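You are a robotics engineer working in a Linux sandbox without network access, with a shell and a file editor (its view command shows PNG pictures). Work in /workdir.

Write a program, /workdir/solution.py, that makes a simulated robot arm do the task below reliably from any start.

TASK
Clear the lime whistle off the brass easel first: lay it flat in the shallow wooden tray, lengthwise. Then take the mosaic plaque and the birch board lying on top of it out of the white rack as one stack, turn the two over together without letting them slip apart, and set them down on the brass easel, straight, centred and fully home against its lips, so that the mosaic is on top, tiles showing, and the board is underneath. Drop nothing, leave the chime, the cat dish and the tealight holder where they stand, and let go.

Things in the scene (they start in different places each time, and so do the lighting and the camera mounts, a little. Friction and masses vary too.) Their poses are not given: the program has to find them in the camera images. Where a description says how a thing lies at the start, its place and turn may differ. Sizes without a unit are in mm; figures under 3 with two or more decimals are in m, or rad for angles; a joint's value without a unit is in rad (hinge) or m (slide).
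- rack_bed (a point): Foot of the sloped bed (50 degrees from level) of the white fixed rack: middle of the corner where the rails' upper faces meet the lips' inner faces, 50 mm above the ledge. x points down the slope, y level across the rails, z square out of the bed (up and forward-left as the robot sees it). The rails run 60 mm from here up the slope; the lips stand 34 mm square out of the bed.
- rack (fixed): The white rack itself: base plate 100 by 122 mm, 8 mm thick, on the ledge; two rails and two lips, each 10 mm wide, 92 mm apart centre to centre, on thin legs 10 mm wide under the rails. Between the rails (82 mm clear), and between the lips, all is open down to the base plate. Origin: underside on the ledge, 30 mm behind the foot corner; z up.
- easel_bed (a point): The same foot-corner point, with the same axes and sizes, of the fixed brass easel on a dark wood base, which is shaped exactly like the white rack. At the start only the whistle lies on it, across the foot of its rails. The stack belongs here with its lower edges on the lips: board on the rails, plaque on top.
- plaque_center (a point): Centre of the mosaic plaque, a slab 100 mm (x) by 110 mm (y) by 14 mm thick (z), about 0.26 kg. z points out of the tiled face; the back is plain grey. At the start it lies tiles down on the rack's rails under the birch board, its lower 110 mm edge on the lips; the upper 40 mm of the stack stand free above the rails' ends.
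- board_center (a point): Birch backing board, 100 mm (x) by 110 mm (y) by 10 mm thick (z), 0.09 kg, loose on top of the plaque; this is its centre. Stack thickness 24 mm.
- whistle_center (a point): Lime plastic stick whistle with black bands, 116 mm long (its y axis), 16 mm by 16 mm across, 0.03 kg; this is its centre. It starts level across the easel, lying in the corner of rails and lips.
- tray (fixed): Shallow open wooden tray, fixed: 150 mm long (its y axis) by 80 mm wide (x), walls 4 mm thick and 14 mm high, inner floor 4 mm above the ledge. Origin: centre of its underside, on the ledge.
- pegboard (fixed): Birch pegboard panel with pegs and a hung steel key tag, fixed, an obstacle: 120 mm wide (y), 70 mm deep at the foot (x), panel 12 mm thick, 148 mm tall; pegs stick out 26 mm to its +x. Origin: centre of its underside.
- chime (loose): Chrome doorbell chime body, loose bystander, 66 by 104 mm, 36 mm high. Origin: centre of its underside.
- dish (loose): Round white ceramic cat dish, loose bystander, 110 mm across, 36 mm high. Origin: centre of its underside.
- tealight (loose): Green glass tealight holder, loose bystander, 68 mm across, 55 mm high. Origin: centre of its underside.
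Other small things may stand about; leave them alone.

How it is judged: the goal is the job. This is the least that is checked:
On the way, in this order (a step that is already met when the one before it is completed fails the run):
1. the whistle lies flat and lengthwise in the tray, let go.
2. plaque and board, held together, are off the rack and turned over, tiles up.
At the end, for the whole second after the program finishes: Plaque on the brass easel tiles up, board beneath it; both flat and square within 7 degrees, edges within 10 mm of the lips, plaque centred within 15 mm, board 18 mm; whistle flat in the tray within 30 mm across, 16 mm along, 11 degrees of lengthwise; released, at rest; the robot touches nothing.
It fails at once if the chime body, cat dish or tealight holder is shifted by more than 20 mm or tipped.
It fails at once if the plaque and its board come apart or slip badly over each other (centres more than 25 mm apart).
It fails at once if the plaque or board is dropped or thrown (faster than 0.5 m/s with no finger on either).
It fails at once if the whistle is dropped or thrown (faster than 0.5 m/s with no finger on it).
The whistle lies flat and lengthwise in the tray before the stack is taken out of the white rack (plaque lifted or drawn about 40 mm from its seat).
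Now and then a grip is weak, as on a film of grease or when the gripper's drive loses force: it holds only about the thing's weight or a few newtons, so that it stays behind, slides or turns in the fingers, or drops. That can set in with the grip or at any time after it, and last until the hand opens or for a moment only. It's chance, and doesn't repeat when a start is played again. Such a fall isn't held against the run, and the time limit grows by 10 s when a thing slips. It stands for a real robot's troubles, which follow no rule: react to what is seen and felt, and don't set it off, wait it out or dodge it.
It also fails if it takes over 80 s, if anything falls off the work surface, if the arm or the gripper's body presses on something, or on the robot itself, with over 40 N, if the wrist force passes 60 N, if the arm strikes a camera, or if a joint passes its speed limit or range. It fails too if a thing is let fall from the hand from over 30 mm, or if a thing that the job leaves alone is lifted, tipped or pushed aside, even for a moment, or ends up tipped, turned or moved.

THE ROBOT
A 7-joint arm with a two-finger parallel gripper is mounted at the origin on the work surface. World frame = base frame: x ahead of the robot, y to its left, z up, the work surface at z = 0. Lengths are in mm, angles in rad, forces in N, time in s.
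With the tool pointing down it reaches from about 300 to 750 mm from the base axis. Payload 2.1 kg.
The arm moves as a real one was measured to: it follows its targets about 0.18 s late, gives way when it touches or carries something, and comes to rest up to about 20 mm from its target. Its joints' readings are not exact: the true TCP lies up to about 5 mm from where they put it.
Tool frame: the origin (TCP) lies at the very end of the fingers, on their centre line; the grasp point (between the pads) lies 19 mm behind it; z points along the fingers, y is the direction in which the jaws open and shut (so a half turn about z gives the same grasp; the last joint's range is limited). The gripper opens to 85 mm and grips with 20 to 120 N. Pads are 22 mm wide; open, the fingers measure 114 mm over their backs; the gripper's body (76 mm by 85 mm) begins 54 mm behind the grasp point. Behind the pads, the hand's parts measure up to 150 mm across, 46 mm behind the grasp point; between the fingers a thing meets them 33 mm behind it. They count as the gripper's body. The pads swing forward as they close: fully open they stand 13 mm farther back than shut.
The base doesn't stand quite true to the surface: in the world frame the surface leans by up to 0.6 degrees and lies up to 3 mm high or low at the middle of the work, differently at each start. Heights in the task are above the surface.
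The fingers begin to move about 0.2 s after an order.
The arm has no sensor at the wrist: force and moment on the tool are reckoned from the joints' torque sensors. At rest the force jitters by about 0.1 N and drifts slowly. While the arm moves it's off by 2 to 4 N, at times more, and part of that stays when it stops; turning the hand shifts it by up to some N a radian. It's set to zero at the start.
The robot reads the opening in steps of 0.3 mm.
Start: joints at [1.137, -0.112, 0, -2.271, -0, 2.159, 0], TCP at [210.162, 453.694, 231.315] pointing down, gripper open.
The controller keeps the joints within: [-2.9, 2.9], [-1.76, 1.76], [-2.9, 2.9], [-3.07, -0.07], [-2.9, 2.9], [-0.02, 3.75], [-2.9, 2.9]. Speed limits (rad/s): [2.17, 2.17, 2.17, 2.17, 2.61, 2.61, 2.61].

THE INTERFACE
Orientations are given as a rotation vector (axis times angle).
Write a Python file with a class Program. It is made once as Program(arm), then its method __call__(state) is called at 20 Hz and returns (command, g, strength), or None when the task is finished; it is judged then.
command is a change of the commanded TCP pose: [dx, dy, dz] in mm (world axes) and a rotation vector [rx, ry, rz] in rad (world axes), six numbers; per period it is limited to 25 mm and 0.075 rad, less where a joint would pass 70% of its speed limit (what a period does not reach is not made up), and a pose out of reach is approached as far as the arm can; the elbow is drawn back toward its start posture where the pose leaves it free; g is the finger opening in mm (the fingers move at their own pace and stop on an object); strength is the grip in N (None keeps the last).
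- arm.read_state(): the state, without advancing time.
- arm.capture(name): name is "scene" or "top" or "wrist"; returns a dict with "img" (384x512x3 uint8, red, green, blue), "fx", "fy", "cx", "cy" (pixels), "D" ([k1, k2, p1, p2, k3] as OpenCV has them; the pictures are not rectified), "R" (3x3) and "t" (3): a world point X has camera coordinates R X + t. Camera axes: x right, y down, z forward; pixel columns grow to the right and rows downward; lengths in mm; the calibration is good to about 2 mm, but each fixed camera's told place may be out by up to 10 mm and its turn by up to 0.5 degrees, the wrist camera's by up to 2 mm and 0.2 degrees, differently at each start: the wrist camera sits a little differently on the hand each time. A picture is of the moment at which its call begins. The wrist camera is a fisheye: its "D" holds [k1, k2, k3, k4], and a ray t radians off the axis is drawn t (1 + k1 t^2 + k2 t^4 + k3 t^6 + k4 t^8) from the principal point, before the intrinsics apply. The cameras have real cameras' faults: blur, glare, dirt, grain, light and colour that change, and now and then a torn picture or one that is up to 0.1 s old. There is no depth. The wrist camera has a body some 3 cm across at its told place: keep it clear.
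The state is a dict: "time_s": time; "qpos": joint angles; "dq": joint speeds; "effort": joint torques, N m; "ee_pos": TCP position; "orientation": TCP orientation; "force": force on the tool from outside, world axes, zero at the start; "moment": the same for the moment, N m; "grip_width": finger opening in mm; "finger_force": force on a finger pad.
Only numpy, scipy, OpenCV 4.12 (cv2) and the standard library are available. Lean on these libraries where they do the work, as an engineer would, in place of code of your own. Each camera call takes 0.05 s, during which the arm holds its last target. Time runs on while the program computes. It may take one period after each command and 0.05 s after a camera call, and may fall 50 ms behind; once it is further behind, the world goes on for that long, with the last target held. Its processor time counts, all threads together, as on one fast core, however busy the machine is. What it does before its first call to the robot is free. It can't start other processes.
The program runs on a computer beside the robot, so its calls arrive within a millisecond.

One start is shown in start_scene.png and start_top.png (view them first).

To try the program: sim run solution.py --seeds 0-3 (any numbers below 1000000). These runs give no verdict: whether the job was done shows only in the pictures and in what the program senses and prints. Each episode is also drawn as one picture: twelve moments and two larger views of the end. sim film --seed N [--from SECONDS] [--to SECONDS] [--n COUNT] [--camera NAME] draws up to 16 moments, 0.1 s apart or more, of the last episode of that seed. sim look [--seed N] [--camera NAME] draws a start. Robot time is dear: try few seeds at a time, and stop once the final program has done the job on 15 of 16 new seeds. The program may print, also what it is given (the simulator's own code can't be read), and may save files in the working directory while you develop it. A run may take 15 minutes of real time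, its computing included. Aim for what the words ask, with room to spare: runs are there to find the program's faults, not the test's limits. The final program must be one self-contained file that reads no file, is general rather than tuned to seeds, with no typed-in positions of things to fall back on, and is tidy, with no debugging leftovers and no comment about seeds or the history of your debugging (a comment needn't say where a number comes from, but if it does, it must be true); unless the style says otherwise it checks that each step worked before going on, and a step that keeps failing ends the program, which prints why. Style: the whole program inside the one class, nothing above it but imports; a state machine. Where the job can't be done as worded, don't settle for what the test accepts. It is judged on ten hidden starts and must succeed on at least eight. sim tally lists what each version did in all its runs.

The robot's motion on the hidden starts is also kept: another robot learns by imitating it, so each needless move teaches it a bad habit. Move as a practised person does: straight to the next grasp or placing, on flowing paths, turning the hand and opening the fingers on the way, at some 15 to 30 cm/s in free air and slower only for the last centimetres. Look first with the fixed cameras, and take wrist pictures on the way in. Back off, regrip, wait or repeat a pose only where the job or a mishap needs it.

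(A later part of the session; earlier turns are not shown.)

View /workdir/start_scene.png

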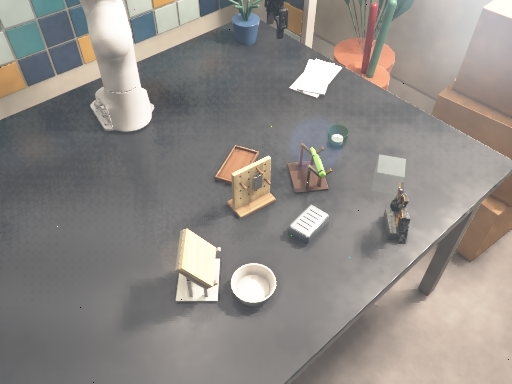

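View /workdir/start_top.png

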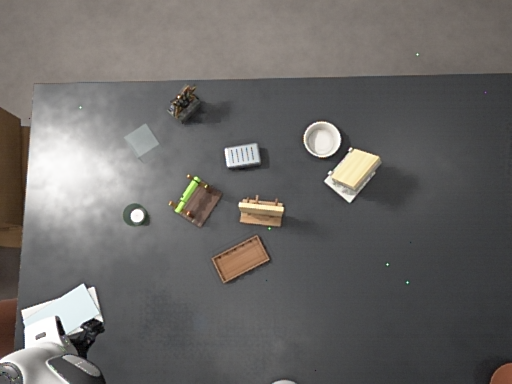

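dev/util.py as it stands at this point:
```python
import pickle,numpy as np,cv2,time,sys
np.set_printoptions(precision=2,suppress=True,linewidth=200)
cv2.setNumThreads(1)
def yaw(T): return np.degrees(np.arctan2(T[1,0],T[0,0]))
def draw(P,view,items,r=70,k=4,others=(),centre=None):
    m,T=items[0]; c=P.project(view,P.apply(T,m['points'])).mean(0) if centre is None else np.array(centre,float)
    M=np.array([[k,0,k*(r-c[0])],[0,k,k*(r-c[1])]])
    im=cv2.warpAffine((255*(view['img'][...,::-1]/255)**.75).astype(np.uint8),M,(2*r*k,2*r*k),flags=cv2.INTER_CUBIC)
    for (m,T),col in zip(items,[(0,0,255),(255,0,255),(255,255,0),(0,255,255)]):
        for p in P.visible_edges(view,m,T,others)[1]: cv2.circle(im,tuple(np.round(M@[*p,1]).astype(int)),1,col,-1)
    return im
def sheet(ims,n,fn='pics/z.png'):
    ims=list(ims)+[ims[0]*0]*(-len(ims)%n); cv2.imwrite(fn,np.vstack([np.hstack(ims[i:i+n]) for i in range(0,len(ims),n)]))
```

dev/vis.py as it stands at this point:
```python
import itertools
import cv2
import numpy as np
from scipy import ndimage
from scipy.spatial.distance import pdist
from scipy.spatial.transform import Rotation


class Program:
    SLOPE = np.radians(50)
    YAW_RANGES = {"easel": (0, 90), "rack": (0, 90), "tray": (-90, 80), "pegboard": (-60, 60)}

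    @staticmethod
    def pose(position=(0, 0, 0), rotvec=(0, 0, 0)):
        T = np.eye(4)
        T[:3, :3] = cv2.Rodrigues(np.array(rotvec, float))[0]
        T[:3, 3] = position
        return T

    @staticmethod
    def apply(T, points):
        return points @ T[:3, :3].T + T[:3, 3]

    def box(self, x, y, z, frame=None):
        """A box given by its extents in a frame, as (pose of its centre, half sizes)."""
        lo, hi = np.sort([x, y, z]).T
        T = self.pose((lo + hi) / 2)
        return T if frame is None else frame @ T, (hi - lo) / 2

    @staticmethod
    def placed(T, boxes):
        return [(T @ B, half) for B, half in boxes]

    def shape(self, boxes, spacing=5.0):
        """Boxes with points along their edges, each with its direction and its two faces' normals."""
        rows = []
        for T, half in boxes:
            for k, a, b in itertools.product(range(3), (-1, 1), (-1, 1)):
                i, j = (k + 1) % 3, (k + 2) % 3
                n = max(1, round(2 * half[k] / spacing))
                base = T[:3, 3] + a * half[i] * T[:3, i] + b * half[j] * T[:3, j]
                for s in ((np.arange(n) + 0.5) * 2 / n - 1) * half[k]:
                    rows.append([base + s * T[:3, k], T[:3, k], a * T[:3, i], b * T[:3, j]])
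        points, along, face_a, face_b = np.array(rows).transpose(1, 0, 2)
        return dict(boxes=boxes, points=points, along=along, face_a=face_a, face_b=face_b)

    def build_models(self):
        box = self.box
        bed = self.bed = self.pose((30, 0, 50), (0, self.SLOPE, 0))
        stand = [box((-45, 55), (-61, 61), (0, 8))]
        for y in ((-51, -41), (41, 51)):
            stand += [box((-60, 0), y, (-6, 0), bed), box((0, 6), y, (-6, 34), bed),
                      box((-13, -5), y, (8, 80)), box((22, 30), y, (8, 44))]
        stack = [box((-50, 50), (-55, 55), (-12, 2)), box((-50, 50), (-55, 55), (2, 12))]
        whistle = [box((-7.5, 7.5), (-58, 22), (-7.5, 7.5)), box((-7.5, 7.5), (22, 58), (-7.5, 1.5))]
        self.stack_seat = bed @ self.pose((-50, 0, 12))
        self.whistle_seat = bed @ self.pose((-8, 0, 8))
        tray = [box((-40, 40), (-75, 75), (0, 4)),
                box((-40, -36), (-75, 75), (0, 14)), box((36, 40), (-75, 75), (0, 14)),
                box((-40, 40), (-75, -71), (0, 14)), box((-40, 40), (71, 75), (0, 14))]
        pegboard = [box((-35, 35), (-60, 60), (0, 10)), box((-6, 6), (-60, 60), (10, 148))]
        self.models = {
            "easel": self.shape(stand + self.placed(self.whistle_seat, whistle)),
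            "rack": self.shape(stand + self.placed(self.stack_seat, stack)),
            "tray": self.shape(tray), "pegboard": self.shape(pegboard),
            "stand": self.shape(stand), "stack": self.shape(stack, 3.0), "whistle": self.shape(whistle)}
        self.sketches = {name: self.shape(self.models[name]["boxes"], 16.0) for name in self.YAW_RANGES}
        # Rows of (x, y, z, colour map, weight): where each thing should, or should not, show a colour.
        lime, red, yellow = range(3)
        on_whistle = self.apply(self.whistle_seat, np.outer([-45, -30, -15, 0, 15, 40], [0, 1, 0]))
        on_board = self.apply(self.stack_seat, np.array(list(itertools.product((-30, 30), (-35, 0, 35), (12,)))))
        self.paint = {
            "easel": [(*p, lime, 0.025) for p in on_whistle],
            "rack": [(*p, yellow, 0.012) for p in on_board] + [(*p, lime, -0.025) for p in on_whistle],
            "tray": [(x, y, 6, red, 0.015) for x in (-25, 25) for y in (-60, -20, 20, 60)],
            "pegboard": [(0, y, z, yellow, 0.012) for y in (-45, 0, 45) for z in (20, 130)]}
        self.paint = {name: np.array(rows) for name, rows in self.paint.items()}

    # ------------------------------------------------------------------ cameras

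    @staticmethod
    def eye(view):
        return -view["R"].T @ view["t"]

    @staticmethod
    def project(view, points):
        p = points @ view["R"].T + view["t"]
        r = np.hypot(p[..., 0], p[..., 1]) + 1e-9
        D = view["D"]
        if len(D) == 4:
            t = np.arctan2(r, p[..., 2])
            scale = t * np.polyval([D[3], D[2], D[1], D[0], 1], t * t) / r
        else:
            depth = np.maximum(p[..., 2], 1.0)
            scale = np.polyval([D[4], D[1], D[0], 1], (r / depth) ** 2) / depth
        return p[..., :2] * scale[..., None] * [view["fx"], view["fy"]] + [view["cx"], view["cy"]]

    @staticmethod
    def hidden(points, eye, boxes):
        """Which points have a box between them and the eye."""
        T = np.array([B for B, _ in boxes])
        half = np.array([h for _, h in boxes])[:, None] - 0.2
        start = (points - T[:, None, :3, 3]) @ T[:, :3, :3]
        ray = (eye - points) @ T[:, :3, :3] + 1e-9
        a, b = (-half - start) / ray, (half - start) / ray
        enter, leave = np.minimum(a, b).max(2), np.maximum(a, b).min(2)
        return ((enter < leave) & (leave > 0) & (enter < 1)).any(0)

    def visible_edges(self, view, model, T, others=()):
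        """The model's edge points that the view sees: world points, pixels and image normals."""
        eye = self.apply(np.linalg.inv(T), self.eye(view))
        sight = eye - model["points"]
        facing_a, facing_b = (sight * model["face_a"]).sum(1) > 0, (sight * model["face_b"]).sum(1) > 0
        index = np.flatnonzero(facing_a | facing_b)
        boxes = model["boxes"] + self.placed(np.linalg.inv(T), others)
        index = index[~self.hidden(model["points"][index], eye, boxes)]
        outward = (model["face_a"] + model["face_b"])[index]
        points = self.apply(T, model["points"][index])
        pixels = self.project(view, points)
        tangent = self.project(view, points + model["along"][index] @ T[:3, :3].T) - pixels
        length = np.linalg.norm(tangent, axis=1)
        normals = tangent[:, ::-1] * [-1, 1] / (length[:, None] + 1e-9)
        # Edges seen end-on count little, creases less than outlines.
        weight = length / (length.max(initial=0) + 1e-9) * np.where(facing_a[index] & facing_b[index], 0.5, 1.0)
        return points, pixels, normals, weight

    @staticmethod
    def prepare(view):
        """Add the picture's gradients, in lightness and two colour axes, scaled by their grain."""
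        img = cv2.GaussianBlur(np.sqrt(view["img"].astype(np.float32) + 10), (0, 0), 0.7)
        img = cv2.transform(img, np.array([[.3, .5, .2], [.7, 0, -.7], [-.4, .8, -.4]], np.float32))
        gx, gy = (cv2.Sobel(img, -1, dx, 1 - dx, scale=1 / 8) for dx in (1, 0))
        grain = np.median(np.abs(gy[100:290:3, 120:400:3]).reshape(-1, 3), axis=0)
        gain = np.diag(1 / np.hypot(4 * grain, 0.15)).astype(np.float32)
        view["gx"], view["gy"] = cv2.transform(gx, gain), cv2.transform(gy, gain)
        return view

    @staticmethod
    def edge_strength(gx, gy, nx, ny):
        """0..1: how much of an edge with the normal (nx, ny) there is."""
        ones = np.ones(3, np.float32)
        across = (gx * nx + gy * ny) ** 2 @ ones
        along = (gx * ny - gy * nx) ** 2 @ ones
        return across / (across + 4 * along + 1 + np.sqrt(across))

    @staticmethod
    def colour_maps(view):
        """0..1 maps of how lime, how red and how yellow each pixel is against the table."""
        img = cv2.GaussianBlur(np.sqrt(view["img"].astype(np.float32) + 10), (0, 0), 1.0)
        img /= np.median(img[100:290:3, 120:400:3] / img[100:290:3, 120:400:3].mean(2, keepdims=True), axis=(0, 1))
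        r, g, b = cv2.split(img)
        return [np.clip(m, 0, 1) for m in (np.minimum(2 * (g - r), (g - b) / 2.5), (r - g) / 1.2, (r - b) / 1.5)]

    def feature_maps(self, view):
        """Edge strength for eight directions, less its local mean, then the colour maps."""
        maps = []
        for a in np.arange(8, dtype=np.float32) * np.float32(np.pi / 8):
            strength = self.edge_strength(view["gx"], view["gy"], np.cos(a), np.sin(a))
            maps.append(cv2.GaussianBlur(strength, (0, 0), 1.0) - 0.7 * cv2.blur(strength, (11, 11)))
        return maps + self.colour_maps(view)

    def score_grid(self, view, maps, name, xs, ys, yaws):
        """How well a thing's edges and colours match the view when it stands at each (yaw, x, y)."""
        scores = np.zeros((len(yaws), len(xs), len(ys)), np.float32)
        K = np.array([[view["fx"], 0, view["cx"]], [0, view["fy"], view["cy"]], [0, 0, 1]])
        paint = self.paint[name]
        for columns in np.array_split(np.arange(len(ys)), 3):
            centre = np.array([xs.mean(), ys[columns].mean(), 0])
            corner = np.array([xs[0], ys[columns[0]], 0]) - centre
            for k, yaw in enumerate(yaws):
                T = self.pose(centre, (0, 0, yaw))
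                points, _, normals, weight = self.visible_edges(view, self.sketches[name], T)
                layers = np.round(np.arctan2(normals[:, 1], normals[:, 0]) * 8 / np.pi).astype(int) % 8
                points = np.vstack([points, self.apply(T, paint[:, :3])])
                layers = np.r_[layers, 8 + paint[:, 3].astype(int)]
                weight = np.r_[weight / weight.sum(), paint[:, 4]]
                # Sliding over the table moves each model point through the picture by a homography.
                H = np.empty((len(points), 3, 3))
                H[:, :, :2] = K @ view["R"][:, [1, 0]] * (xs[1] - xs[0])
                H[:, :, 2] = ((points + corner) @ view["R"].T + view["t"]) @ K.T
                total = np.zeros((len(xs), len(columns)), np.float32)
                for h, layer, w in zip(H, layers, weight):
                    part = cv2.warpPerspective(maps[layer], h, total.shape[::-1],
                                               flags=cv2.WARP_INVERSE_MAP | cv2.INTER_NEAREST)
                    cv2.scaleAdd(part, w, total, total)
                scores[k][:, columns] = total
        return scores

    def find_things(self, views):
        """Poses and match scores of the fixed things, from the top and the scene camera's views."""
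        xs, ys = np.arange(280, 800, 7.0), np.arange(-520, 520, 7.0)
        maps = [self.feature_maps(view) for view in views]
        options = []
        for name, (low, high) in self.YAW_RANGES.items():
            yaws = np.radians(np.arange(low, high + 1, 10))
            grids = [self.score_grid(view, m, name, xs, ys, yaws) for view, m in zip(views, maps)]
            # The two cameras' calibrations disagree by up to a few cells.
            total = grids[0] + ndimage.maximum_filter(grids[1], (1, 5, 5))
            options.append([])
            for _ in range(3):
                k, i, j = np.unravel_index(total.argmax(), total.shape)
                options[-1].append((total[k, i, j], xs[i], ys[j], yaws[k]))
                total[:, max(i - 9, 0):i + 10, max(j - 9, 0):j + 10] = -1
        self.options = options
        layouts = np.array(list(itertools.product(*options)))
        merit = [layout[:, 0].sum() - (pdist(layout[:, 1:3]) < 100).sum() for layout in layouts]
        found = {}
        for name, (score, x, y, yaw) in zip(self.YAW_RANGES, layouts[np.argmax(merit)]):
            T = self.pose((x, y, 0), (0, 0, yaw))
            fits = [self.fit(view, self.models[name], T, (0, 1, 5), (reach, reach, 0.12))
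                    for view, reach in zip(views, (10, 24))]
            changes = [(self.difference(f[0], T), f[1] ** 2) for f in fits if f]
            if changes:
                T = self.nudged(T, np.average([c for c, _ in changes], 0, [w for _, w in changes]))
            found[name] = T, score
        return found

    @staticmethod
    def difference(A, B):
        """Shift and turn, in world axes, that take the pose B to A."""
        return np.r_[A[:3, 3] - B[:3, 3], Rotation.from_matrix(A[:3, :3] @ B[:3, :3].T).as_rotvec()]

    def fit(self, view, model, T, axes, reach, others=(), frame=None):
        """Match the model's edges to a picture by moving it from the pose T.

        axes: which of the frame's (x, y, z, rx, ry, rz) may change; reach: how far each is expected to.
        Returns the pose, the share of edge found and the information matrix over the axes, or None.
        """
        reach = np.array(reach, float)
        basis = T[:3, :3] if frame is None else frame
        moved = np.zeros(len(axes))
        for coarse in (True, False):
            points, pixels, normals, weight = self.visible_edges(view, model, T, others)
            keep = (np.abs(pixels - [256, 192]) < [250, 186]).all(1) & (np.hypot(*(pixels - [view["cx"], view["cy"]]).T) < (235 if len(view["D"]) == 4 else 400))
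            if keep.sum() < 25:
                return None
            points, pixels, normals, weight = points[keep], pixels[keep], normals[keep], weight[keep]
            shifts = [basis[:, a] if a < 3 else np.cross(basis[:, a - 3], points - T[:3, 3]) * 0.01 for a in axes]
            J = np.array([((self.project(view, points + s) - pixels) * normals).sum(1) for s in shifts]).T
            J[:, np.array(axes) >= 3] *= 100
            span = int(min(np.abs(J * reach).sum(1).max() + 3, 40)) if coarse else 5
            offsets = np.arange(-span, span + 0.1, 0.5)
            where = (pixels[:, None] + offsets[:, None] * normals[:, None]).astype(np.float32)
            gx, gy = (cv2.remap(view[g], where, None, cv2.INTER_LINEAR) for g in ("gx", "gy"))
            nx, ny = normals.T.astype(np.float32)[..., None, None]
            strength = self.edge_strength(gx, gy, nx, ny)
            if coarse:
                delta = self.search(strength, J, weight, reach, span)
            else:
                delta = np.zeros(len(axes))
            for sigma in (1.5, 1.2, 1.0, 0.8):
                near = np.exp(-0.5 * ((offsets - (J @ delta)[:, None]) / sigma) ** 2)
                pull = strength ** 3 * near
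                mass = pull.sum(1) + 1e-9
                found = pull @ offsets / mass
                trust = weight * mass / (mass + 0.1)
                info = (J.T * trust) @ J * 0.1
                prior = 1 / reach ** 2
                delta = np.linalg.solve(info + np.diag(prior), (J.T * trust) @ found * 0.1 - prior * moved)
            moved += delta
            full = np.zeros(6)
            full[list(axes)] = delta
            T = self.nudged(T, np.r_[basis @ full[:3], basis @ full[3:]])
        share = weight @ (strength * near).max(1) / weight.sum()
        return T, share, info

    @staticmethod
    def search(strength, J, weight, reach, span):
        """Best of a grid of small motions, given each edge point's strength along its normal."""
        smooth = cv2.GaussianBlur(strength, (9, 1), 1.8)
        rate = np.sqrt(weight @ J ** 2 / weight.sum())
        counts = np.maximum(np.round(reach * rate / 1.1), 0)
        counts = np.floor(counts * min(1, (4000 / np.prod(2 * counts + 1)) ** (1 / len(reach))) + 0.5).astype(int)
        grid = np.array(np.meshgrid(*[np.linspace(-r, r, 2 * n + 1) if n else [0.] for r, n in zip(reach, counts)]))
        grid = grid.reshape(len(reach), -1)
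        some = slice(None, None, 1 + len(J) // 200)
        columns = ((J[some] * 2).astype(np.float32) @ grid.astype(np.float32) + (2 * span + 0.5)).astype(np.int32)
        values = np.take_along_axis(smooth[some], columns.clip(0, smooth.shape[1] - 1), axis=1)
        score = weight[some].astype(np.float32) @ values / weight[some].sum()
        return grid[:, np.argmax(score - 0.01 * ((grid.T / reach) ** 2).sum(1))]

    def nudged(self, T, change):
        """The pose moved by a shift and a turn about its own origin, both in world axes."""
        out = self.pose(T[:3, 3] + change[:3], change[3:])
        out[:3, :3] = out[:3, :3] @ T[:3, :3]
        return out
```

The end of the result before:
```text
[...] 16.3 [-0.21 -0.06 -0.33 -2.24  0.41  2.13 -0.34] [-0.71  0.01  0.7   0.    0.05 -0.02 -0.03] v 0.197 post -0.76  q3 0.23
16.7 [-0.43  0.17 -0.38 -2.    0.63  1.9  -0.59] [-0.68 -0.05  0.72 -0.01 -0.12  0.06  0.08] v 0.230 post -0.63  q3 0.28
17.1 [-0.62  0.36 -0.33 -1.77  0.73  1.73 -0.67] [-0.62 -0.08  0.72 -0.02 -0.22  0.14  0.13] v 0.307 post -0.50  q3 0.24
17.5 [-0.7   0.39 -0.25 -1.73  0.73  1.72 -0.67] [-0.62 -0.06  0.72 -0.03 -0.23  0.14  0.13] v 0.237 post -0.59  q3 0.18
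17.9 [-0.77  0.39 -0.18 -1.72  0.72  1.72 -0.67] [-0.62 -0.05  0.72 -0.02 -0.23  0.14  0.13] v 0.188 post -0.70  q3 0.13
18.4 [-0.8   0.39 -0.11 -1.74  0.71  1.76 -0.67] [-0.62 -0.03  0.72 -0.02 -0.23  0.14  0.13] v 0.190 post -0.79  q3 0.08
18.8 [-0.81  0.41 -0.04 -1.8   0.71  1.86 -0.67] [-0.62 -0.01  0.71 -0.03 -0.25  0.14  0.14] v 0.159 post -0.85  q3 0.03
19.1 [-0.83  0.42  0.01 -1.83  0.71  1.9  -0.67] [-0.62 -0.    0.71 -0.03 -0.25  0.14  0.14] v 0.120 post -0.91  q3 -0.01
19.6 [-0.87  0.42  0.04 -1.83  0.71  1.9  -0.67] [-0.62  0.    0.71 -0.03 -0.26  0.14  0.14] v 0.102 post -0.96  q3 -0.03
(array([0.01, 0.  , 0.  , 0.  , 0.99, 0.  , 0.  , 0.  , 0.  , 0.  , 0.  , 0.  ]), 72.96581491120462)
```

```bash
cd /workdir; cat > solution.py <<'E'
import itertools

import cv2
import numpy as np
from scipy import ndimage
from scipy.interpolate import BSpline
from scipy.spatial.distance import pdist
from scipy.spatial.transform import Rotation


class Program:
    """Lays the whistle in the tray, then turns the plaque and board over from the rack onto the easel.

    A state machine: each state is a generator that yields once a period and returns the next state.
    Things are found by matching box models to the pictures, first in the fixed cameras and then in
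    the wrist camera on the way in. Poses are 4x4 matrices; units are mm, rad, N and s.
    """

    # The arm: modified Denavit-Hartenberg rows (a, d, alpha), the last one out to the TCP.
    LINKS = ((0, 333, 0), (0, 0, -np.pi / 2), (0, 316, np.pi / 2), (82.5, 0, np.pi / 2),
             (-82.5, 384, -np.pi / 2), (0, 0, np.pi / 2), (88, 280.4, np.pi / 2))
    JOINT_LOW = np.array([-2.9, -1.76, -2.9, -3.07, -2.9, -0.02, -2.9])
    JOINT_HIGH = np.array([2.9, 1.76, 2.9, -0.07, 2.9, 3.75, 2.9])
    JOINT_SPEED = np.array([2.17, 2.17, 2.17, 2.17, 2.61, 2.61, 2.61])
    PERIOD = 0.05
    LAG = 0.22

    SPEED, TURN_SPEED, ACCELERATION, CREEP = 280.0, 1.3, 650.0, 22.0
    CLEARANCE = 30.0
    FORCE_LIMIT = 25.0
    UP = np.array([0.0, 0.0, 1.0])

    WHISTLE_OPENING, WHISTLE_GRIP, WHISTLE_DEPTH = 42.0, 40.0, 6.0
    STACK_OPENING, STACK_GRIP, STACK_DEPTH = 52.0, 100.0, -6.0  # depths: TCP beyond the thing's centre
    YAW_RANGES = {"easel": (0, 90), "rack": (0, 90), "tray": (-90, 80), "pegboard": (-60, 60)}
    MAX_TRIES = 4

    def __init__(self, arm):
        cv2.setNumThreads(1)
        self.arm = arm
        self.build_models()
        self.states = {
            "look": self.look, "fetch_whistle": self.fetch_whistle, "lay_whistle": self.lay_whistle,
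            "fetch_stack": self.fetch_stack,
            "carry_stack": self.carry_stack, "seat_stack": self.seat_stack, "withdraw": self.withdraw}
        self.tries = dict.fromkeys(self.states, 0)
        self.state = self.activity = self.trouble = None
        self.things = {}
        self.sightings = []
        self.last_picture = -1.0
        self.opening, self.strength = 85.0, self.WHISTLE_GRIP
        self.time = self.reference = self.sent = None
        self.history = []
        self.bias = np.zeros(6)
        self.servo = np.eye(6)

    def __call__(self, reading):
        self.sense(reading)
        if self.state is None:
            self.enter("look")
        while self.state in self.states:
            try:
                next(self.activity)
                return self.command(), self.opening, self.strength
            except StopIteration as end:
                self.enter(end.value)
        print("Done." if self.state == "done" else f"Stopped: {self.trouble}.")
        return None

    def enter(self, state):
        if state in self.states:
            self.tries[state] += 1
            self.activity = self.states[state]()
            if self.tries[state] > self.MAX_TRIES:
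                state = "stopped"
        self.state = state

    def mishap(self, trouble, next_state):
        self.trouble = trouble
        if next_state != "stopped":
            print(f"{self.time:.1f} s: {trouble}")
        return next_state

    # ------------------------------------------------------------------ states

    def look(self):
        """Find the fixed things and choose which way round the hand takes each grasp."""
        found = self.find_things([self.picture("top", 3), self.picture("scene", 3)])
        yield
        missing = [name for name, (_, score) in found.items() if score < 0.3]
        if missing:
            return self.mishap(f"the {missing[0]} is not to be seen", "look")
        self.things = {name: T for name, (T, _) in found.items()}
        self.sides = self.choose_sides(self.grasp_sequence())
        return "fetch_whistle"

    def fetch_whistle(self):
        self.opening, self.strength = self.WHISTLE_OPENING, self.WHISTLE_GRIP
        side = self.sides[0]
        goal = lambda: self.stand_grasp(self.things["easel"] @ self.whistle_seat, self.WHISTLE_DEPTH, side)
        trouble = yield from self.travel(goal, np.zeros(3), -110 * goal()[:3, 2], self.tracker("easel", "easel"))
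        if trouble:
            return self.mishap(trouble, "stopped")
        yield from self.settle()
        yield from self.grip()
        if not 12 < self.width < 20:
            return self.mishap("the whistle is not in the fingers", "stopped")
        return "lay_whistle"

    def lay_whistle(self):
        side = self.sides[1]
        goal = lambda: self.nudged(self.tray_pose(side), [0, 0, 8, 0, 0, 0])
        load = self.placed(self.pose((0, 0, -self.WHISTLE_DEPTH), (0, 0, np.pi / 2)), self.models["whistle"]["boxes"])
        trouble = yield from self.travel(goal, 80 * self.UP, 80 * self.UP, self.tracker("tray", "tray", load), load)
        if trouble:
            return self.mishap(trouble, "stopped")
        yield from self.touch(-self.UP, 16, 4.0)
        yield from self.release(32)
        return "fetch_stack"

    def fetch_stack(self):
        side = self.sides[2]
        goal = lambda: self.stand_grasp(self.things["rack"] @ self.stack_seat, self.STACK_DEPTH, side)
        track = self.tracker("rack", "rack")

        def watch(gone, left):
            if gone > 30:
                self.opening = self.STACK_OPENING
            return track(gone, left)

        trouble = yield from self.travel(goal, 80 * self.UP, -120 * goal()[:3, 2], watch)
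        if trouble:
            return self.mishap(trouble, "stopped")
        yield from self.settle()
        self.strength = self.STACK_GRIP
        yield from self.grip()
        if not 21 < self.width < 28:
            return self.mishap("the stack is not in the fingers", "stopped")
        self.held = np.linalg.inv(self.tool) @ self.things["rack"] @ self.stack_seat
        self.held[1, 3] = 0
        return "carry_stack"

    def carry_stack(self):
        seat = self.pose((-8, 0, 2)) @ self.pose(rotvec=(np.pi, 0, 0))
        goal = lambda: self.things["easel"] @ self.stack_seat @ seat @ np.linalg.inv(self.held)
        load = self.placed(self.held, self.models["stack"]["boxes"])
        bed = self.things["easel"] @ self.bed
        track = self.tracker("easel", "stand", load)

        def watch(gone, left):
            if left > 250 and self.time > self.last_picture + 0.2:
                self.picture("wrist")
            return track(gone, left)
        trouble = yield from self.travel(goal, 80 * self.UP, bed[:3, :3] @ [-75, 0, 40], watch, load)
        if trouble:
            return self.mishap(trouble, "stopped")
        return "seat_stack"

    def seat_stack(self):
        bed = self.things["easel"] @ self.bed
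        yield from self.touch(bed[:3, :3] @ [0.97, 0, -0.24], 20, 6.0)
        self.picture("wrist")
        yield from self.release(self.STACK_OPENING)
        return "withdraw"

    def withdraw(self):
        goal = self.reference @ self.pose((0, 0, -85))
        yield from self.travel(lambda: goal)
        yield from self.settle()
        self.picture("wrist"), self.picture("top"), self.picture("scene")
        return "done"

    # ------------------------------------------------------------------ grasps

    def stand_grasp(self, T, depth, side):
        """Fingers down the slope, jaws square to the bed, on a thing lying at T on a stand."""
        grasp = np.array([[0, 0, 1, depth], [side, 0, 0, 0], [0, side, 0, 0], [0, 0, 0, 1.0]])
        return T @ grasp

    def top_grasp(self, T, side):
        """Fingers down, jaws across a whistle lying at T."""
        grasp = np.array([[0, side, 0, 0], [side, 0, 0, 0], [0, 0, -1, -self.WHISTLE_DEPTH], [0, 0, 0, 1.0]])
        return T @ grasp

    def tray_pose(self, side):
        return self.top_grasp(self.things["tray"] @ self.pose((0, 0, 12)), side)

    def grasp_sequence(self):
        """For each stop of the job, the hand's pose for either side."""
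        easel, rack = self.things["easel"], self.things["rack"]
        return [{s: self.stand_grasp(easel @ self.whistle_seat, self.WHISTLE_DEPTH, s) for s in (1, -1)},
                {s: self.tray_pose(s) for s in (1, -1)},
                {s: self.stand_grasp(rack @ self.stack_seat, self.STACK_DEPTH, s) for s in (1, -1)},
                {s: self.stand_grasp(easel @ self.stack_seat, self.STACK_DEPTH, s) for s in (1, -1)}]

    def choose_sides(self, stops):
        """The sides that need the least joint travel within the joints' ranges; the last stop is the half turn."""
        plans = [(0.0, [], self.reference, self.joints)]
        for n, stop in enumerate(stops):
            longer = []
            for cost, sides, start, joints in plans:
                for side in ([-sides[-1]] if n == len(stops) - 1 else (1, -1)):
                    effort, _, reached = self.best_roll(start, stop[side], joints)
                    room = self.clearance(stop[side][None], self.hand_shape, self.obstacle("pegboard"))
                    longer.append((cost + effort + max(0, 20 - room) / 4, sides + [side], stop[side], reached))
            plans = sorted(longer, key=lambda plan: plan[0])[:4]
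        return plans[0][1]

    # ------------------------------------------------------------------ moving

    def sense(self, reading):
        first = self.time is None
        self.elapsed = self.PERIOD if first else min(reading["time_s"] - self.time, 2 * self.PERIOD)
        self.time = reading["time_s"]
        self.tool = self.pose(reading["ee_pos"], reading["orientation"])
        self.joints = np.array(reading["qpos"])
        self.force = np.array(reading["force"])
        self.width, self.pinch = reading["grip_width"], reading["finger_force"]
        if first:
            self.reference = self.sent = self.tool
            self.history = [(-1.0, self.tool)]

    def command(self):
        """The step to the reference, plus a bias that integrates away the arm's steady error."""
        while len(self.history) > 1 and self.history[1][0] <= self.time - self.LAG:
            del self.history[0]
        error = self.difference(self.history[0][1], self.tool)
        self.bias += 2.2 * self.elapsed * self.servo @ error
        self.bias = np.clip(self.bias, [-30] * 3 + [-0.1] * 3, [30] * 3 + [0.1] * 3)
        self.history.append((self.arm.read_state()["time_s"], self.reference))
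        step = self.difference(self.nudged(self.reference, self.bias), self.sent)
        step /= max(1.0, self.demand(step))
        self.sent = self.nudged(self.sent, step)
        return step

    def demand(self, step):
        """A step's size as a share of what the arm takes in one period."""
        joint_step = self.inverse(self.kinematics(self.joints)[1]) @ step
        return max(np.linalg.norm(step[:3]) / 24.5, np.linalg.norm(step[3:]) / 0.074,
                   np.max(np.abs(joint_step) / (0.66 * self.JOINT_SPEED * self.PERIOD)))

    def travel(self, goal, leave=None, arrive=None, watch=None, load=()):
        """Move on a smooth path to goal(), which may change on the way. Returns what went wrong, or None.

        leave, arrive: straight runs out of the start and, backward, out of the goal; None for one straight line.
        watch(gone, left) is called each period: it may return a trouble to stop, or True to pause.
        """
        planned = goal()
        poses, distance, times = self.route(self.reference, planned, leave, arrive, load)
        self.servo = np.eye(6)
        clock, shift, calm = 0.0, np.zeros(6), self.force

        def pose_at(t):
            index = np.interp(t, times, np.arange(len(times)))
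            i = min(int(index), len(times) - 2)
            T = self.nudged(poses[i], (index - i) * self.difference(poses[i + 1], poses[i]))
            return self.nudged(T, shift * min(1.0, 2 * t / times[-1]))

        while clock < times[-1]:
            gone = np.interp(clock, times, distance)
            verdict = watch(gone, distance[-1] - gone) if watch else None
            if np.linalg.norm(self.force - calm) > self.FORCE_LIMIT:
                self.reference = self.tool
                return "the hand ran into something"
            if isinstance(verdict, str):
                return verdict
            shift += 0.35 * (self.difference(goal(), planned) - shift)
            if not verdict:
                step = self.difference(pose_at(clock + self.elapsed), pose_at(clock))
                clock += self.elapsed / max(1.0, self.demand(step) / 0.95)
            self.reference = pose_at(clock)
            yield
        self.reference = goal()
        return None

    def settle(self):
        """Let the arm catch up with its reference."""
        deadline = self.time + 0.6
        while self.time < deadline and np.linalg.norm(self.tool[:3, 3] - self.reference[:3, 3]) > 2.5:
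            yield

    def touch(self, direction, reach, force):
        """Creep along a direction until something pushes back. Returns whether it did."""
        self.servo = np.eye(6)
        self.servo[:3, :3] -= np.outer(direction, direction)
        start, calm = self.reference, self.force
        gone = 0.0
        while gone < reach + self.CREEP * self.LAG:
            if (calm - self.force) @ direction > force:
                break
            gone += self.CREEP * self.elapsed
            self.reference = self.nudged(start, np.r_[min(gone, reach) * direction, 0, 0, 0])
            yield
        self.servo = np.zeros((6, 6))
        ahead = (self.reference[:3, 3] - self.tool[:3, 3]) @ direction
        self.reference = self.nudged(self.reference, np.r_[-max(ahead - 2, 0) * direction, 0, 0, 0])
        return (calm - self.force) @ direction > force

    def grip(self):
        """Shut the fingers and wait until they have stopped."""
        self.opening = 0.0
        start, first, widths = self.time, self.width, []
        while self.time < start + 1.5:
            yield
            widths.append(self.width)
            if self.width < 30:
                self.servo = np.zeros((6, 6))
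            if self.width < first - 3 and len(widths) > 3 and widths[-3] - self.width < 0.5:
                break

    def release(self, opening):
        self.opening = opening
        deadline = self.time + 1.2
        while self.time < deadline and self.width < opening - 6:
            yield

    # ------------------------------------------------------------------ paths

    def route(self, start, goal, leave, arrive, load):
        """Poses along the lowest arc that clears the fixed things, with their distances and times."""
        if leave is None:
            points = np.linspace(start[:3, 3], goal[:3, 3], 40)
            distance = self.arc_length(points)
            poses = self.swing(start, goal, self.rolls(start, goal)[0], points, np.linspace(0, 1, 40))
            return poses, distance, self.timing(poses, distance, 2 * self.CREEP)
        roll = self.best_roll(start, goal, self.joints)[1]
        body = self.shape(self.hand_shape["boxes"] + list(load), 30.0) if load else self.hand_shape
        obstacles = [self.obstacle(name) for name in ("pegboard", "rack", "easel")]
        best = None
        for height in range(120, 331, 35):
            poses, distance = self.arc(start, goal, leave, arrive, roll, height)
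            free = (distance > np.linalg.norm(leave)) & (distance < distance[-1] - np.linalg.norm(arrive))
            room = min(self.clearance(poses[free][::5], body, o) for o in obstacles) if free.any() else np.inf
            if best is None or room > best[0] + 3:
                best = room, poses, distance
            if room >= self.CLEARANCE:
                break
        self.room, poses, distance = best
        return poses, distance, self.timing(poses, distance, self.CREEP)

    def arc(self, start, goal, leave, arrive, roll, height):
        """A spline from start to goal that rises toward a height; the hand turns between the straight runs."""
        a, b = start[:3, 3] + leave, goal[:3, 3] + arrive
        middle = [np.r_[p[:2], max(p[2], height)] for p in (0.75 * a + 0.25 * b, 0.25 * a + 0.75 * b)]
        if np.linalg.norm((b - a)[:2]) < 40:
            middle = []
        control = [start[:3, 3]] + ([a - leave / 2, a] if leave.any() else []) + middle + [b, b - arrive / 2, goal[:3, 3]]
        knots = np.r_[0, 0, 0, np.linspace(0, 1, len(control) - 2), 1, 1, 1]
        dense = BSpline(knots, np.array(control), 3)(np.linspace(0, 1, 400))
        length = self.arc_length(dense)
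        distance = np.linspace(0, length[-1], 100)
        points = np.array([np.interp(distance, length, c) for c in dense.T]).T
        first, last = 0.45 * np.linalg.norm(leave), length[-1] - 0.7 * np.linalg.norm(arrive)
        rate = np.clip(np.minimum(distance - first, last - distance) / (0.2 * max(last - first, 1)), 1e-6, 1)
        turned = np.cumsum(rate) - rate[0]
        return self.swing(start, goal, roll, points, turned / turned[-1]), distance

    @staticmethod
    def arc_length(points):
        return np.r_[0, np.cumsum(np.linalg.norm(np.diff(points, axis=0), axis=1) + 1e-6)]

    @staticmethod
    def rolls(start, goal):
        """The turn about the fingers' axis from start to goal: the short way round, then the long way."""
        M = start[:3, :3].T @ goal[:3, :3]
        short = np.arctan2(M[1, 0] - M[0, 1], M[0, 0] + M[1, 1])
        return [short, short - np.copysign(2 * np.pi, short)] if abs(short) > 2 else [short]

    @staticmethod
    def swing(start, goal, roll, points, progress):
        """Poses at the points, turning from start to goal with the given roll about the fingers' axis."""
        first, last = Rotation.from_matrix(start[:3, :3]), Rotation.from_matrix(goal[:3, :3])
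        tilt = (first.inv() * last * Rotation.from_rotvec([0, 0, -roll])).as_rotvec()
        turn = first * Rotation.from_rotvec(np.outer(progress, tilt)) * Rotation.from_rotvec(np.outer(progress, [0, 0, roll]))
        poses = np.tile(np.eye(4), (len(points), 1, 1))
        poses[:, :3, :3], poses[:, :3, 3] = turn.as_matrix(), points
        return poses

    def timing(self, poses, distance, end_speed):
        """Times along a path: brisk in free air, eased in bends and turns, slow for the last centimetres."""
        ds = np.diff(distance)
        turns = Rotation.from_matrix(poses[:, :3, :3])
        turn_rate = (turns[1:] * turns[:-1].inv()).magnitude() / ds
        heading = np.diff(poses[:, :3, 3], axis=0) / ds[:, None]
        bend = np.linalg.norm(np.gradient(heading, axis=0), axis=1) / ds
        left = distance[-1] - distance[1:]
        speed = np.min([np.full_like(ds, self.SPEED), self.TURN_SPEED / (turn_rate + 1e-9),
                        np.sqrt(1.5 * self.ACCELERATION / (bend + 1e-9)), end_speed + 2.2 * left], axis=0)
        speed[0] = min(speed[0], np.sqrt(self.ACCELERATION * ds[0] / 2))
        for i in range(1, len(speed)):
            speed[i] = min(speed[i], np.sqrt(speed[i - 1] ** 2 + 2 * self.ACCELERATION * ds[i]))
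        for i in range(len(speed) - 2, -1, -1):
            speed[i] = min(speed[i], np.sqrt(speed[i + 1] ** 2 + 2 * self.ACCELERATION * ds[i]))
        return np.r_[0, np.cumsum(ds / speed)]

    def best_roll(self, start, goal, joints):
        """Rehearse a move each way round. Returns the better one's cost, roll and final joints."""
        progress = np.linspace(0, 1, 13)[1:]
        points = start[:3, 3] + np.outer(progress, goal[:3, 3] - start[:3, 3])
        points[:, 2] += 100 * np.sin(np.pi * progress)
        results = []
        for roll in self.rolls(start, goal):
            q, travel, margin = joints, np.zeros(7), np.inf
            for T in self.swing(start, goal, roll, points, progress):
                reached, J = self.kinematics(q)
                inverse = self.inverse(J)
                drift = -0.15 * q * [0, 0, 1, 0, 1, 0, 0]  # the controller's pull on the elbow
                step = inverse @ (self.difference(T, reached) - J @ drift) + drift
                q, travel = q + step, travel + np.abs(step)
                margin = min(margin, np.min(np.minimum(q - self.JOINT_LOW, self.JOINT_HIGH - q)[4:]))
            results.append((np.linalg.norm(travel) + 15 * max(0, 0.35 - margin), roll, q))
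        return min(results, key=lambda result: result[0])

    def kinematics(self, joints):
        """The TCP's pose and Jacobian."""
        frames, T = np.empty((7, 4, 4)), np.eye(4)
        for i, ((a, d, alpha), c, s) in enumerate(zip(self.LINKS, np.cos(joints), np.sin(joints))):
            ca, sa = np.cos(alpha), np.sin(alpha)
            frames[i] = T = T @ [[c, -s, 0, a], [s * ca, c * ca, -sa, -sa * d], [s * sa, c * sa, ca, ca * d], [0, 0, 0, 1]]
        axes = frames[:, :3, 2]
        return T, np.hstack([np.cross(axes, T[:3, 3] - frames[:, :3, 3]), axes]).T

    @staticmethod
    def inverse(J):
        return J.T @ np.linalg.inv(J @ J.T + np.diag([100.0] * 3 + [1e-4] * 3))

    def obstacle(self, name):
        return self.things[name], self.hulls[name]

    def clearance(self, poses, body, obstacle):
        """Least distance between a body, at any of the poses, and a placed shape."""
        T, hull = obstacle
        relative = np.linalg.inv(T) @ poses
        gaps = []
        for moves, points, boxes in ((relative, body["points"], hull["boxes"]),
                                     (np.linalg.inv(relative), hull["points"], body["boxes"])):
            for B, half in boxes:
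                M = np.linalg.inv(B) @ moves
                outside = np.maximum(np.abs(M[:, :3, :3] @ points.T + M[:, :3, 3:]) - half[:, None], 0)
                gaps.append((outside ** 2).sum(1).min())
        return np.sqrt(min(gaps))

    # ------------------------------------------------------------------ watching

    def picture(self, camera, count=1):
        views = [self.arm.capture(camera) for _ in range(count)]
        view = {key: np.asarray(value) for key, value in views[0].items()}
        if count > 1:
            view["img"] = np.median([v["img"] for v in views], axis=0)
        self.last_picture = self.time
        return self.prepare(view)

    def tracker(self, name, model, load=()):
        """A watch for travel() that refines a fixed thing's pose from wrist pictures on the way in."""
        sightings = []

        def watch(gone, left):
            if not 12 < left < 230 or self.time < self.last_picture + 0.24:
                return None
            steady = len(sightings) > 1 and np.linalg.norm(sightings[-1][:3] - sightings[-2][:3]) < 5
            reach = (9, 9, 5, 0.05) if steady else (22, 22, 6, 0.12)
            others = self.placed(self.tool, self.hand(self.width) + list(load))
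            result = self.fit(self.picture("wrist"), self.models[model], self.things[name], (0, 1, 2, 5), reach, others)
            if result and result[1] > 0.3:
                T = result[0]
                sightings.append(np.r_[T[:3, 3], np.arctan2(T[1, 0], T[0, 0])])
                x, y, z, yaw = np.median(sightings[-3:], axis=0)
                self.things[name] = self.pose((x, y, z), (0, 0, yaw))
            return None

        return watch

E
python3 - <<'E'
s=open('dev/vis.py').read()
s=s[s.index("    @staticmethod\n    def pose("):]
s=s.replace("(0, self.SLOPE, 0)","(0, np.radians(50), 0)").replace("        self.options = options\n","").replace("(1, 5, 5)","(1, 7, 7)").replace("for _ in range(3):\n                k,","for _ in range(4):\n                k,")
s=s.replace("        # Rows of (x,",'''        frame = [box((-45, 55), (-61, 61), (0, 45)), box((-60, 6), (-51, 51), (-12, 0), bed),
                 box((0, 6), (-51, 51), (0, 34), bed)]
        self.hulls = {
            "easel": self.shape(frame, 25.0),
            "rack": self.shape(frame + [box((-100, 0), (-55, 55), (0, 24), bed)], 25.0),
            "pegboard": self.shape([box((-6, 32), (-60, 60), (0, 148))], 20.0)}
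        camera, flange = box((-100, -38), (-4, 33), (-165, -124)), box((-50, 50), (-50, 50), (-300, -175))
        self.hand_shape = self.shape(self.hand(self.STACK_OPENING) + [camera, flange], 30.0)
        # Rows of (x,''')
s=s.replace("    def build_models(self):",'''    def hand(self, width):
        """The gripper as boxes in the tool frame: body, linkage and fingers."""
        span = 62 + 0.15 * width
        fingers = [self.box((-12, 12), (s * width / 2, s * (width / 2 + 16)), (-60, 0)) for s in (1, -1)]
        return [self.box((-38, 38), (-43, 43), (-175, -73)), self.box((-20, 20), (-span, span), (-110, -52))] + fingers

    def build_models(self):''')
s=s.replace("Rotation.from_matrix(A[:3, :3] @ B[:3, :3].T).as_rotvec()","cv2.Rodrigues(A[:3, :3] @ B[:3, :3].T)[0].ravel()")
open('solution.py','a').write("    # ------------------------------------------------------------------ models\n\n"+s)
E
cat > dev/emu.py <<'E'
from util import *
sys.path.insert(0,'/workdir')
import solution
from multiprocessing import Pool
L=pickle.load(open('data/layouts.pkl','rb'))
def go(s):
    class Arm:
        def read_state(a): return {'time_s':t}
    class P(solution.Program):
        def picture(p,*a): p.last_picture=p.time
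        def fit(p,*a,**k): return None
        def find_things(p,v): return L[s]
        def route(p,*a):
            t0=time.time();r=super().route(*a);out.append('[%.1fs z%d r%d %dms]'%(r[2][-1],r[0][:,2,3].max(),min(p.room,999),1e3*(time.time()-t0)));return r
    p=P(Arm());q=np.array([1.137,-0.112,0,-2.271,0,2.159,0]);t=0;w=85;out=[];Q=[];T=p.kinematics(q)[0];cl=[]
    while t<60:
        Tq,J=p.kinematics(q)
        r=p(dict(time_s=t,qpos=q,ee_pos=Tq[:3,3],orientation=cv2.Rodrigues(Tq[:3,:3])[0].ravel(),force=np.zeros(3),grip_width=w,finger_force=0))
        if r is None:break
        p.servo*=0;p.bias*=0;p.LAG=0.04
        T=p.nudged(T,r[0]);d=-.03*q*[0,0,1,0,1,0,0];q=q+p.inverse(J)@(p.difference(T,Tq)-J@d)+d;Q.append(q)
        w=max(w+np.clip(r[1]-w,-6,6),16 if 'whistle' in p.state else 24);t+=.05
        if p.things:cl.append(p.clearance(Tq[None],p.hand_shape,p.obstacle('pegboard')))
    Q=np.array(Q)
    return '%d %.1fs %s peg %d q4 %.2f q5 %.1f %.1f q6 %.2f q7 %.2f %.2f '%(s,t,p.sides,min(cl),Q[:,3].min(),Q[:,4].min(),Q[:,4].max(),Q[:,5].max(),Q[:,6].min(),Q[:,6].max())+''.join(out[:4])
for r in Pool(4).map(go,range(len(L))):print(r)
E
OMP_NUM_THREADS=1 python3 dev/emu.py | grep -v Done
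```

```text
0 19.7s [-1, 1, -1, 1] peg 154 q4 -2.93 q5 -0.4 1.3 q6 3.68 q7 -1.79 2.56 [3.8s z231 r36 8ms][3.2s z129 r23 20ms][3.7s z178 r68 8ms][4.0s z323 r19 19ms]
1 18.4s [-1, -1, 1, -1] peg 54 q4 -2.67 q5 -0.0 2.0 q6 3.01 q7 -0.66 2.43 [2.9s z231 r51 6ms][2.7s z187 r17 17ms][4.0s z222 r45 10ms][4.4s z323 r16 28ms]
2 19.5s [-1, -1, 1, -1] peg 69 q4 -3.06 q5 -2.1 0.5 q6 2.92 q7 -0.68 2.51 [3.9s z231 r34 6ms][2.6s z129 r27 25ms][4.7s z178 r32 8ms][4.2s z324 r19 33ms]
3 18.0s [-1, -1, 1, -1] peg 52 q4 -2.66 q5 -0.0 1.5 q6 2.87 q7 -0.45 2.47 [3.3s z231 r44 5ms][2.9s z187 r17 24ms][3.8s z222 r61 16ms][4.0s z223 r12 28ms]
4 18.6s [-1, 1, -1, 1] peg 42 q4 -3.07 q5 -0.2 1.2 q6 2.87 q7 -1.82 2.64 [3.8s z231 r34 4ms][3.2s z129 r20 24ms][3.2s z178 r53 5ms][4.5s z323 r14 27ms]
5 19.4s [-1, 1, -1, 1] peg 100 q4 -2.72 q5 -0.0 2.2 q6 3.18 q7 -2.00 3.10 [3.0s z231 r49 4ms][3.7s z220 r16 26ms][3.8s z190 r36 10ms][4.2s z290 r14 19ms]
6 18.9s [-1, -1, -1, 1] peg 41 q4 -2.68 q5 -0.1 1.2 q6 2.82 q7 -0.65 2.74 [4.5s z254 r46 18ms][3.1s z254 r21 23ms][2.9s z178 r48 3ms][4.5s z324 r15 26ms]
7 18.5s [-1, -1, 1, -1] peg 137 q4 -2.71 q5 -0.0 1.5 q6 2.89 q7 -0.43 2.48 [2.9s z231 r47 6ms][3.7s z321 r19 21ms][3.6s z190 r30 8ms][4.4s z256 r12 20ms]
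8 18.0s [1, 1, 1, -1] peg 48 q4 -2.92 q5 -1.0 0.2 q6 2.86 q7 -3.07 0.13 [4.3s z231 r30 7ms][2.8s z129 r21 27ms][2.9s z178 r59 6ms][4.1s z290 r14 29ms]
9 19.1s [-1, -1, 1, -1] peg 73 q4 -2.71 q5 -0.0 1.3 q6 2.80 q7 -0.58 2.59 [3.3s z231 r45 6ms][3.5s z321 r19 25ms][4.0s z190 r31 12ms][4.4s z323 r16 26ms]
10 19.6s [-1, 1, -1, 1] peg 45 q4 -2.79 q5 -0.1 1.4 q6 2.89 q7 -1.43 2.61 [4.7s z231 r35 9ms][3.4s z153 r26 20ms][3.4s z178 r58 5ms][4.1s z290 r14 20ms]
11 19.1s [-1, 1, -1, 1] peg 117 q4 -3.05 q5 -0.3 1.3 q6 3.62 q7 -1.46 2.71 [3.6s z231 r36 5ms][3.4s z254 r19 19ms][3.7s z178 r66 5ms][3.7s z290 r16 21ms]
12 18.7s [-1, -1, 1, -1] peg 69 q4 -2.54 q5 -0.0 1.7 q6 3.22 q7 -0.41 2.56 [3.1s z231 r51 4ms][3.7s z321 r19 22ms][3.5s z222 r54 13ms][4.2s z290 r13 25ms]
13 18.9s [-1, -1, 1, -1] peg 87 q4 -2.71 q5 -0.0 2.0 q6 3.08 q7 -0.63 2.54 [3.1s z231 r49 4ms][3.5s z321 r20 16ms][3.8s z222 r55 16ms][4.0s z223 r11 41ms]
14 18.1s [-1, 1, -1, 1] peg 84 q4 -2.85 q5 -1.4 0.9 q6 3.18 q7 -2.21 0.17 [3.0s z231 r42 6ms][3.5s z287 r19 28ms][3.5s z222 r59 14ms][4.0s z256 r13 27ms]
15 19.1s [-1, 1, -1, 1] peg 26 q4 -2.82 q5 -0.0 1.4 q6 2.86 q7 -1.81 2.67 [4.1s z231 r35 4ms][3.5s z153 r17 25ms][3.4s z178 r72 8ms][4.2s z290 r15 30ms]
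16 17.6s [-1, -1, 1, -1] peg 106 q4 -2.64 q5 -0.0 1.8 q6 2.89 q7 -0.67 2.48 [2.8s z231 r48 6ms][3.5s z220 r17 21ms][3.1s z222 r37 12ms][4.1s z290 r14 22ms]
17 19.2s [-1, 1, -1, 1] peg 30 q4 -2.86 q5 -0.0 1.2 q6 2.84 q7 -1.84 2.56 [4.1s z231 r30 4ms][3.5s z153 r21 20ms][3.5s z178 r40 5ms][4.1s z290 r14 23ms]
18 17.2s [-1, 1, 1, -1] peg 72 q4 -2.92 q5 -1.1 0.7 q6 3.23 q7 -2.47 0.21 [3.1s z231 r42 5ms][3.6s z254 r18 27ms][2.7s z178 r38 8ms][3.9s z223 r14 30ms]
19 18.6s [-1, -1, 1, -1] peg 10 q4 -2.71 q5 -0.0 1.4 q6 2.79 q7 -0.47 2.59 [3.3s z231 r43 6ms][3.3s z287 r18 24ms][3.9s z222 r54 15ms][4.2s z290 r15 32ms]
```

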